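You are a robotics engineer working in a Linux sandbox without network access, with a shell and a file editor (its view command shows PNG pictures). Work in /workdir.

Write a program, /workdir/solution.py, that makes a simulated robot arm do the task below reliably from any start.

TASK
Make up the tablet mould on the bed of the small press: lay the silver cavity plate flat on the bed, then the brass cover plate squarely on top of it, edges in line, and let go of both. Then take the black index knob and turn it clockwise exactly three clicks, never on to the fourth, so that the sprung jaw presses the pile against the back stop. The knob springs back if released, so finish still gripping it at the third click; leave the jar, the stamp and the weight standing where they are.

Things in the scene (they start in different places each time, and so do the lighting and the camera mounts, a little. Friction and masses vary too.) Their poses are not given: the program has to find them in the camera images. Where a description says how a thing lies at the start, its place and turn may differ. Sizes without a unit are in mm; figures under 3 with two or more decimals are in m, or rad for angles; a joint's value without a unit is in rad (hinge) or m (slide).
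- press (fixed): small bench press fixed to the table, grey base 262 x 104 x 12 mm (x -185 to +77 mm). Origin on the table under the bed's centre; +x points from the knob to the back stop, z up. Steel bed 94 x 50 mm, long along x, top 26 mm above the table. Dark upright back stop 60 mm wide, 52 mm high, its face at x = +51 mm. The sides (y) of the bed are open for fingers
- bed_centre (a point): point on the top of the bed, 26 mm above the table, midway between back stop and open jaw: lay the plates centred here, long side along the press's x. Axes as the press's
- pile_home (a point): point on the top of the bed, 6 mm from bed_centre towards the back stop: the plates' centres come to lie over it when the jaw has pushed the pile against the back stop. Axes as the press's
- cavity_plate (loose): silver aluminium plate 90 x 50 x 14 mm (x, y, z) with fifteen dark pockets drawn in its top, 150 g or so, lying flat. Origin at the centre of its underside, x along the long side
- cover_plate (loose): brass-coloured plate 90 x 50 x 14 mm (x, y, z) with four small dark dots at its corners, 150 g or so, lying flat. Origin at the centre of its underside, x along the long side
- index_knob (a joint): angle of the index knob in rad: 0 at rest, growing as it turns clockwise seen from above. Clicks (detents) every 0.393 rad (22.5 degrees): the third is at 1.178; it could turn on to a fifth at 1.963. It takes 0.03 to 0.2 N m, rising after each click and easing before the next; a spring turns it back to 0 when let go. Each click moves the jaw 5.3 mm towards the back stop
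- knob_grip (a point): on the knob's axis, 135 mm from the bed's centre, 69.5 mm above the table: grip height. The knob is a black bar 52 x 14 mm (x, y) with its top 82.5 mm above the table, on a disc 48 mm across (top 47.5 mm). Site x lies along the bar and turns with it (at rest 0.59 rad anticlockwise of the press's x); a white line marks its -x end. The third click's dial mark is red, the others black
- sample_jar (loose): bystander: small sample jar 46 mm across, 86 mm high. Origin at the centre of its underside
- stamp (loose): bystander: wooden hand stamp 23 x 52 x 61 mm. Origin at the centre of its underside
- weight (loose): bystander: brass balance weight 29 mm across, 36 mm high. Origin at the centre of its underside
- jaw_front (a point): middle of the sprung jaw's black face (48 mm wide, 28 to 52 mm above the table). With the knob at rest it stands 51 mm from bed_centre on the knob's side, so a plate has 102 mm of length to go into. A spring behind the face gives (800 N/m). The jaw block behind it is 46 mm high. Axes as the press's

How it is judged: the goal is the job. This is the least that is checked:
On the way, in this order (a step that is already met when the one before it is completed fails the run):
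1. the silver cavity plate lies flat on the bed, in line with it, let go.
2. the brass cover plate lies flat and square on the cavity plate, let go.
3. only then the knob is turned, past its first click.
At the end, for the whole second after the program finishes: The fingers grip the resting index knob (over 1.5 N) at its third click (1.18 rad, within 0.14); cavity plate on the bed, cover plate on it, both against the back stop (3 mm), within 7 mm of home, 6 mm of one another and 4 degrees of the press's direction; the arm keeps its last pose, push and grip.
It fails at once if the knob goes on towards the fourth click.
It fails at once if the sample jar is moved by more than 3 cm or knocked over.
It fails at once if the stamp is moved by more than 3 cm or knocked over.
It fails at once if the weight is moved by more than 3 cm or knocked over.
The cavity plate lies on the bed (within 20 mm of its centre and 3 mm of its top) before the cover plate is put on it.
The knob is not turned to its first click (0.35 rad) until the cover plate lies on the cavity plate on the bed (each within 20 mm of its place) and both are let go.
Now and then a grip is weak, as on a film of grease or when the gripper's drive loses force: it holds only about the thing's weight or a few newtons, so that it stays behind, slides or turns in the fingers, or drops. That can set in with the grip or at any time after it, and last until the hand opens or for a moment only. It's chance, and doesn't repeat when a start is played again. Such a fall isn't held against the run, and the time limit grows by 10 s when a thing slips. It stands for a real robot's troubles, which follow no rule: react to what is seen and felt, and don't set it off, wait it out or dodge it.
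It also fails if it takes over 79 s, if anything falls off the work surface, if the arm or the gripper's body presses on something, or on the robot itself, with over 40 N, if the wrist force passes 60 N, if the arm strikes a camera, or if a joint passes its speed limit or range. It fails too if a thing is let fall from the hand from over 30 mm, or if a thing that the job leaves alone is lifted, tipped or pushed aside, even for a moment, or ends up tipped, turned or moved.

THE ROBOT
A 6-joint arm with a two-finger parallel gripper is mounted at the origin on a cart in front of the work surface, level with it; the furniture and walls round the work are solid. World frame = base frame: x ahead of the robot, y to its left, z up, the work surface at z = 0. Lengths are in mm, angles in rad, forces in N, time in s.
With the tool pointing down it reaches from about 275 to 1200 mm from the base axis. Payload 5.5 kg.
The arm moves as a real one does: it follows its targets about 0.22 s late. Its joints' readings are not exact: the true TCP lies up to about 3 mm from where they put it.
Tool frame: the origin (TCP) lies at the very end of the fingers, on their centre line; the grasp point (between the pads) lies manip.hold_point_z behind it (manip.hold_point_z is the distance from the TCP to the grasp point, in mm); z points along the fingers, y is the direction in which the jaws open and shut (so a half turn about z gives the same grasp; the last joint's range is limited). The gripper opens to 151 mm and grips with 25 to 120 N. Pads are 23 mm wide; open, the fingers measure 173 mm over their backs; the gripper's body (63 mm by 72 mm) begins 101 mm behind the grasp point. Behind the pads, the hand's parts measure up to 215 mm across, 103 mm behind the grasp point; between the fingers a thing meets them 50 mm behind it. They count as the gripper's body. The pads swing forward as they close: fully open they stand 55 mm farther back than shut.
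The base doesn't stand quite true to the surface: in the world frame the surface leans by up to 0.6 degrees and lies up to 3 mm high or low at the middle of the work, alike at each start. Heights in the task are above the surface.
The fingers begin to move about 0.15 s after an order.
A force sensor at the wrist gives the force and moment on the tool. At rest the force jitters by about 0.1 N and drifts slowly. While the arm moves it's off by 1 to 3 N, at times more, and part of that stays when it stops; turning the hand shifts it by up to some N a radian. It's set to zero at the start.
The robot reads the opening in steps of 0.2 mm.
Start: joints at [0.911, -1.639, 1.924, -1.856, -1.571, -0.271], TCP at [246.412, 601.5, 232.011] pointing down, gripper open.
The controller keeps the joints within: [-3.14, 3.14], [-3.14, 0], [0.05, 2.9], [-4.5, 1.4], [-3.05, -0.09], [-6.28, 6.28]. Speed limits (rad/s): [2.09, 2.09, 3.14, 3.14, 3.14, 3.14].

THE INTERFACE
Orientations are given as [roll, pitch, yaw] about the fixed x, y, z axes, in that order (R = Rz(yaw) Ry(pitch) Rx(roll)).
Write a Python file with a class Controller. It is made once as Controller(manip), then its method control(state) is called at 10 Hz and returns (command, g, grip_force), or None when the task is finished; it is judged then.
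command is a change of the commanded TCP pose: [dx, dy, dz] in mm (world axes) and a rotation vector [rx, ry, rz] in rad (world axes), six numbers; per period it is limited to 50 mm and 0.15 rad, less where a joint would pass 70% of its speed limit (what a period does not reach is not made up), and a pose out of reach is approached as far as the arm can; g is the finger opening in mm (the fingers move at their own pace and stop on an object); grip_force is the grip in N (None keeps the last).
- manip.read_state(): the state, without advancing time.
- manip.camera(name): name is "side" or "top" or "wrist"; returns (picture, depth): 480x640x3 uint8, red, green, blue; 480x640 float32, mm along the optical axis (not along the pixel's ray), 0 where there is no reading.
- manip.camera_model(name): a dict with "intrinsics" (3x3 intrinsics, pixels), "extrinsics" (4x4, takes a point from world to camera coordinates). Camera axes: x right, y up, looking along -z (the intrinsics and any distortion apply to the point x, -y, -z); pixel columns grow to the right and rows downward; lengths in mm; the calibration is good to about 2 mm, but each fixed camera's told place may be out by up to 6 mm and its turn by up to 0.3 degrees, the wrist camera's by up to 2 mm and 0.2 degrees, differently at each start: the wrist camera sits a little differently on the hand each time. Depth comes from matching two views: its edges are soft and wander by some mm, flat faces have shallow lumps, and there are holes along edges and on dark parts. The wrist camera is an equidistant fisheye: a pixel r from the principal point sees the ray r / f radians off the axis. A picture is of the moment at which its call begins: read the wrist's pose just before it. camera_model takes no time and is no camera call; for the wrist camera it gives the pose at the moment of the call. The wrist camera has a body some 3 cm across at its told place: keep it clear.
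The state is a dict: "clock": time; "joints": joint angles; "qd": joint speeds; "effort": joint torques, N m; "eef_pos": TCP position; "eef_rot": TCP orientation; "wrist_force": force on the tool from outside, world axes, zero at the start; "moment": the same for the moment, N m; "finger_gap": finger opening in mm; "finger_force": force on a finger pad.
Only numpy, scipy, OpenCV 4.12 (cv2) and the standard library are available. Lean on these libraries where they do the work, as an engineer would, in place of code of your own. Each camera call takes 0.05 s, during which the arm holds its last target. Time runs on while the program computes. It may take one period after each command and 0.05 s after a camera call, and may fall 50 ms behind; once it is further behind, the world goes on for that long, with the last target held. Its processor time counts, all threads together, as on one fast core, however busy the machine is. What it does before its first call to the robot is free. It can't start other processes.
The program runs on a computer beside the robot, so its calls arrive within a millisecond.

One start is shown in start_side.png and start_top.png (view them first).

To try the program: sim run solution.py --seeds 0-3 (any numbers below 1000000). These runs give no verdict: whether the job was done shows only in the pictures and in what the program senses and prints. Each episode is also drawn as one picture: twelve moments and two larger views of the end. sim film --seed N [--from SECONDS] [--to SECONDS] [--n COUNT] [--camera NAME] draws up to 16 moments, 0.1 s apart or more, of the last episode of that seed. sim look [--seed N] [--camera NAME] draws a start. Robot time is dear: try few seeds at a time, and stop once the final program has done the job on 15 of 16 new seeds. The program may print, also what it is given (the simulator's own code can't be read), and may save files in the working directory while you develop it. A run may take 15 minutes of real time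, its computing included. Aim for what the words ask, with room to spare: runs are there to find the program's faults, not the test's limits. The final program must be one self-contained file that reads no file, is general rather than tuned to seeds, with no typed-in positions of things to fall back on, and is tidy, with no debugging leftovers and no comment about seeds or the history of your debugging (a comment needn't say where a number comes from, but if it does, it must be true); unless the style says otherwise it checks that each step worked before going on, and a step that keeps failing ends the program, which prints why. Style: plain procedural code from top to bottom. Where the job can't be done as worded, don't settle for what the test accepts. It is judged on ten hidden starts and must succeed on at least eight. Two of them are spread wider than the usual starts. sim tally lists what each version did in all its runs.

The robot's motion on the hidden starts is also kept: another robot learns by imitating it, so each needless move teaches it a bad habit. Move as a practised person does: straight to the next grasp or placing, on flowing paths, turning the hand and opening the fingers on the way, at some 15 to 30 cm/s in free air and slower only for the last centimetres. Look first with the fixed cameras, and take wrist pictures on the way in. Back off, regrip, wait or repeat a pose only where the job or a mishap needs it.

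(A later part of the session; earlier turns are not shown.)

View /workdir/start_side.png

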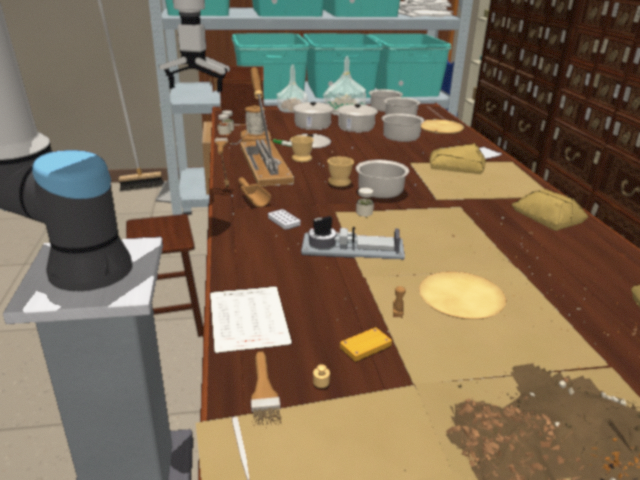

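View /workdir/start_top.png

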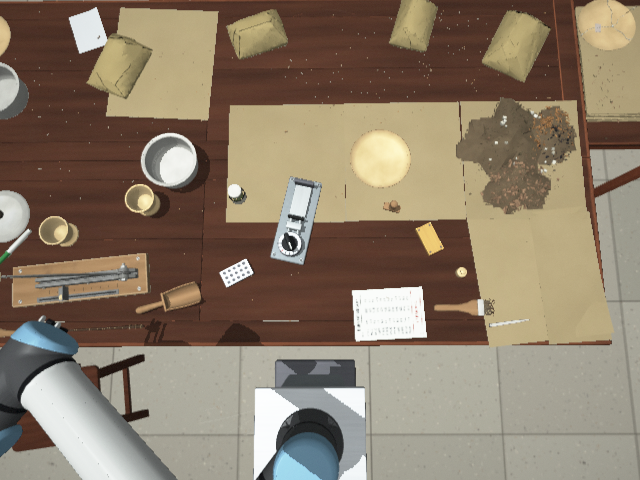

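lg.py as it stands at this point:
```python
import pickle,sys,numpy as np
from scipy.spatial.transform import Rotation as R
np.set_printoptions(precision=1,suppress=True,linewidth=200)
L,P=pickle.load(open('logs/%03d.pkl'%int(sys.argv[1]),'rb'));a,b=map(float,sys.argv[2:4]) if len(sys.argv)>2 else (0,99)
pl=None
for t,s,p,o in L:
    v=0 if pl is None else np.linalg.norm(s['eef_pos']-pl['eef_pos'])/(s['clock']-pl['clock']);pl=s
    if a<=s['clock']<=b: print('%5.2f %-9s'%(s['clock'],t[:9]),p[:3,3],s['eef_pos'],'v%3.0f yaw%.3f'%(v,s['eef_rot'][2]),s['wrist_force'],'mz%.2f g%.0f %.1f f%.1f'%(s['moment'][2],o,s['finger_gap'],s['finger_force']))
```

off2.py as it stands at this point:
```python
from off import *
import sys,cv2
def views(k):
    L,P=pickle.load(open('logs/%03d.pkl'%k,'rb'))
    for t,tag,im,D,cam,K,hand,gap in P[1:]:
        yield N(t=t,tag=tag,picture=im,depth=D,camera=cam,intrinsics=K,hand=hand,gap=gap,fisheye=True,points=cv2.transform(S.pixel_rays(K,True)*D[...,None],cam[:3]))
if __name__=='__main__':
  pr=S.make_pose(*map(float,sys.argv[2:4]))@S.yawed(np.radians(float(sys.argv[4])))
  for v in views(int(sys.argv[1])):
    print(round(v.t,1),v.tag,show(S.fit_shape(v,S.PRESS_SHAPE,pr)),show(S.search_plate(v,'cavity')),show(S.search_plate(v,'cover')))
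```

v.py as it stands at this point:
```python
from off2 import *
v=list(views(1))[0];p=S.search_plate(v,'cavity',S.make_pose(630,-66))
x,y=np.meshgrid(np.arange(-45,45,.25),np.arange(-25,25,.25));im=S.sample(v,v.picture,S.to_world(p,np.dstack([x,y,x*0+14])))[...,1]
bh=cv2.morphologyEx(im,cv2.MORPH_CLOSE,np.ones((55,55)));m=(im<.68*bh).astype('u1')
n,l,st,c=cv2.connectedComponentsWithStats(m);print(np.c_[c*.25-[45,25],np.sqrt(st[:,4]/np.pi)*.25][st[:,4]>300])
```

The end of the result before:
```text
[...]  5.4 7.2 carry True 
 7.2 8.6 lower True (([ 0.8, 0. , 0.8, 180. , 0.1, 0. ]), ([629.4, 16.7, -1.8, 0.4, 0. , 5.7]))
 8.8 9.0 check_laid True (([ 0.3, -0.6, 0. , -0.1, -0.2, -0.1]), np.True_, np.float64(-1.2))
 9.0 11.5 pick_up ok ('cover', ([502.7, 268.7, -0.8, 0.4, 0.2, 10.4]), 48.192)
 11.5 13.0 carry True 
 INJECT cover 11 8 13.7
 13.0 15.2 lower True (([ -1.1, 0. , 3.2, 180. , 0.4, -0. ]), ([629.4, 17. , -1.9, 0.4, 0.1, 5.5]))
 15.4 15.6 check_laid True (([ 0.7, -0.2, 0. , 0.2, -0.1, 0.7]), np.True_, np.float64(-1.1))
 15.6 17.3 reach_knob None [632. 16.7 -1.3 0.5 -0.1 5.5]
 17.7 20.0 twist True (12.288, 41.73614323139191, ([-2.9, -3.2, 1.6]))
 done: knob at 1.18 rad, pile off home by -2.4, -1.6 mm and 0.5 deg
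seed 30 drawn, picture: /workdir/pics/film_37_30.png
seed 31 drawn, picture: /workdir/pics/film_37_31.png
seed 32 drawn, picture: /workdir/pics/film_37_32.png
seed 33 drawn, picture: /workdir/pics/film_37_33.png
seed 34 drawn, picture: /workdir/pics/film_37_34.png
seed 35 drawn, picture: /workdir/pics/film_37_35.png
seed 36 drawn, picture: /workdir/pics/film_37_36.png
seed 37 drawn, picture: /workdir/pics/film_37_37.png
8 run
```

```bash
cd /workdir; python3 lg.py 7608 7.7 9.6; cat > v.py <<'E'
from off2 import *
rs=S.robust_solve;rec=[]
def r2(M,v,sc):
    o=rs(M,v,sc);rec.append((M,o[1]));return o
S.robust_solve=r2
def res():
    M,r=rec[-1];return np.array([np.median(r[M[:,i]==s]) if (M[:,i]==s).sum()>5 else np.nan for i in (0,1) for s in(1,-1)])
for k,p in ((888,(632,-12,-1)),(3954,(630,17,5.5)),(7919,(594,-9,-3))):
  for v in views(k):
    pr=S.fit_shape(v,S.PRESS_SHAPE,S.make_pose(*p[:2])@S.yawed(np.radians(p[2])));a=res() if pr is not None else None
    pl=S.search_plate(v,'cavity');b=None;off=None
    if pl is not None:
        if pl[:3,0]@v.hand[:3,0]<0: pl=pl@S.HALF_TURN
        pl=S.fit_plate(v,'cavity',pl);b=res()
        sc=[(S.sample(v,v.picture,S.to_world(pl,(S.POCKETS[:,None]+np.array([(dx+4*np.cos(t),4*np.sin(t),0) for t in np.arange(12)*np.pi/6]))))[...,1].mean(),dx) for dx in np.arange(-2,2,.1)];off=round(min(sc)[1],1)
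    print(v.tag,show(pr),a,b,off)
E
python3 v.py
```

```text
 7.72 pick_up   [679.7 -75.4  23.6] [679.6 -75.4  25.9] v 31 yaw0.213 [ 0.1 -0.1 -0.2] mz0.01 g42 72.0 f0.0
 7.82 pick_up   [679.7 -75.4  23.6] [679.6 -75.4  24.5] v 14 yaw0.213 [-0.   0.1 -0. ] mz-0.00 g42 65.7 f0.0
 7.92 pick_up   [679.7 -75.4  23.6] [679.7 -75.4  24. ] v  6 yaw0.213 [-0.8 -3.3  5.4] mz-0.00 g42 49.7 f4.1
 8.02 lower     [686.1 -76.7  25.1] [680.2 -75.6  24.3] v  7 yaw0.213 [-2.7  0.8 10.4] mz0.01 g42 48.2 f43.8
 8.12 lower     [687.8 -77.   26.8] [680.5 -75.6  24.3] v  2 yaw0.213 [-3.   0.4  9.2] mz0.01 g42 48.2 f43.7
 8.27 lower     [687.8 -77.   26.2] [683.2 -76.1  24.5] v 19 yaw0.217 [-0.7  0.2 -1.6] mz0.01 g42 48.2 f42.7
 8.37 lower     [687.8 -77.   25.6] [685.2 -76.5  25.2] v 22 yaw0.218 [-0.5  0.2 -1.5] mz-0.02 g42 48.2 f42.7
 8.47 lower     [687.8 -77.   25. ] [686.6 -76.8  25.8] v 15 yaw0.218 [-0.2  0.2 -1.3] mz-0.00 g42 48.2 f42.7
 8.57 lower     [687.8 -77.   24.4] [687.3 -76.9  25.7] v  7 yaw0.219 [-0.1  0.1 -1.3] mz-0.00 g42 48.2 f42.7
 8.67 lower     [687.8 -77.   23.8] [687.5 -76.9  25.4] v  4 yaw0.219 [-0.2  0.1 -1.5] mz-0.01 g42 48.2 f42.7
 8.77 lower     [687.8 -77.   23.2] [687.6 -76.9  24.9] v  5 yaw0.219 [-0.1  0.  -1.4] mz0.00 g42 48.2 f42.7
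 8.87 lower     [687.8 -77.   22.6] [687.7 -77.   24.4] v  5 yaw0.219 [-1.6  0.3  4.6] mz0.03 g42 48.2 f43.3
 8.97 lower     [687.8 -77.   22. ] [688.2 -77.1  24.3] v  5 yaw0.219 [-2.9  0.8 11.5] mz0.04 g42 48.2 f43.9
 9.07 lower     [688.6 -77.2  24.2] [688.6 -77.2  24.2] v  5 yaw0.219 [-4.4  1.2 18.9] mz0.07 g68 48.2 f44.6
 9.17 lower     [688.6 -77.2  24.2] [689.  -77.4  24.1] v  4 yaw0.219 [-5.   1.6 22.7] mz0.05 g68 48.2 f45.0
 9.27 check_lai [688.7 -77.3  32. ] [688.6 -77.3  23.8] v  5 yaw0.219 [-0.3  0.1 -0. ] mz0.00 g68 54.5 f0.0
 9.37 check_lai [688.8 -77.5  45. ] [688.3 -77.1  23.9] v  4 yaw0.219 [-0.2  0.1 -0.4] mz-0.00 g68 67.8 f0.0
 9.47 pick_up   [684.6 -83.9  60.7] [688.3 -77.2  27.1] v 31 yaw0.219 [-0.7 -0.2 -0.7] mz-0.00 g72 68.0 f0.0
pick_up [636.2 -12.9   0.    0.5  -0.1  -1.4] [-1.3 -0.7  nan -0.1] [-0.5 -0.8 -0.5 -0.5] -0.5
carry [633.5 -13.7  -0.4   0.4   0.2  -0.8] [-0.1  nan -0.5 -1. ] [-0.9 -0.8 -0.8 -0.5] -1.0
lower [632.3 -12.2  -0.7   0.4   0.2  -0.9] [-0.1  nan -0.5 -0.8] [-0.8 -0.8 -0.8 -0.6] -0.8
check_laid [632.2 -11.2  -0.7   0.4   0.1  -1.4] [-0.1  nan -0.9 -0.9] [-0.5 -0.5 -0.6 -0.8] -0.2
pick_up None None None None
carry [631.2 -10.4  -0.9   0.2   0.1  -1.1] [-0.   nan -1.1 -1.5] [ 0.2  nan -0.9 -1.1] 0.0
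carry [631.9 -10.4  -0.7   0.4   0.   -1.5] [-0.1  nan -1.1 -0.6] None None
lower [632.1 -10.5  -0.8   0.3   0.   -2. ] [-0.2  nan -0.8 -0.2] None None
lower [632.1 -11.8  -0.6   0.5   0.2  -1.1] [-0.1  nan -0.9 -0.8] None None
find_again [631.8 -10.8  -0.7   0.3   0.1  -1.7] [ 0.1  nan -0.5 -0.5] None None
reach_knob [634.1 -11.5  -0.4   0.2   0.   -1.2] [ nan  0.1 -0.8 -0.8] None None
twist None None None None
pick_up [634.   17.3  -0.7  -0.2  -0.2   5.6] [nan -0. nan  0.] [-0.2 -0.4 -0.5 -0.5] -0.3
carry [630.5  17.1  -1.3   0.5  -0.1   5.9] [-0.1  nan -1.1 -1.2] [-0.9 -1.1 -0.8 -0.5] -0.8
lower [629.4  16.6  -1.8   0.4   0.    5.7] [ 0.2  nan -0.5 -0.8] [-0.8 -0.8 -0.5 -0.5] -0.7
check_laid [629.3  16.9  -1.9   0.5  -0.    5.4] [ 0.1  nan -1.2 -0.8] [-0.5 -0.5 -0.8 -0.8] -0.3
pick_up [628.4  16.6  -2.7   0.3  -0.1   5.4] [-1.7 -1.3  0.1  nan] None None
carry [627.7  17.8  -2.2   0.3  -0.1   4.8] [ 0.   nan -1.2 -1.1] [-0.8 -1.5 -0.9 -1.1] 0.0
lower [629.   18.   -1.9   0.5  -0.1   5.2] [-0.1  nan -1.2 -0.5] None None
lower [629.2  16.8  -1.8   0.4   0.3   5.6] [-0.1  nan -0.9 -1.1] None None
lower [629.4  17.1  -1.9   0.4   0.1   5.5] [-0.1  nan -0.9 -0.8] None None
check_laid [629.5  17.2  -1.9   0.5  -0.1   5.4] [-0.1  nan -0.8 -0.9] None None
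reach_knob [632.   16.8  -1.3   0.5  -0.1   5.5] [ nan -0.  -0.8 -0.8] None None
twist None None None None
pick_up [598.7 -11.6   1.    0.7  -0.1  -3.6] [ nan -0.1 -3.2 -0.2] [-0.5 -0.5 -0.5 -0.5] -0.4
carry [594.8 -10.2  -0.4   0.6  -0.1  -2.8] [-0.1 -2.9 -0.9 -0.9] [-0.9 -1.4 -0.5 -0.2] -0.9
lower [593.9  -9.4  -1.3   0.5   0.   -3. ] [-0.1  nan -0.8 -1.2] [-0.5 -0.8 -0.8 -0.5] -0.6
check_laid [593.8  -9.6  -1.5   0.6  -0.1  -3. ] [ 0.1  nan -0.8 -1.2] [-0.5 -0.8 -0.5 -0.8] -0.5
pick_up [591.9  -9.1  -2.9   0.3  -0.   -3.1] [-1.9 -1.8 -0.1  nan] None None
carry [592.8  -8.1  -1.8   0.4  -0.1  -3.7] [ 0.1  nan -0.9 -0.8] [-0.4 -0.6 -0.9 -0.9] -0.4
lower [593.7  -8.5  -1.2   0.7   0.1  -3.5] [ 0.1  nan -1.2 -0.9] None None
find_again [593.7  -8.9  -1.5   0.5  -0.1  -2.9] [ 0.2  nan -0.5 -1. ] None None
pick_up [593.6  -8.7  -1.6   0.6  -0.1  -2.9] [ 0.   nan -0.5 -1.2] None None
carry [593.7  -8.3  -1.5   0.7   0.1  -3.4] [ 0.1  nan -1.2 -0.8] None None
lower [593.7  -8.7  -1.5   0.5  -0.1  -3.2] [-0.1  nan -0.9 -0.8] None None
check_laid [593.9  -9.   -1.4   0.7  -0.1  -3.1] [-0.2  nan -1.2 -0.8] None None
reach_knob [595.1  -8.8  -0.9   0.6   0.   -2.9] [ nan  0.1 -0.8 -0.9] None None
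twist None None None None
```

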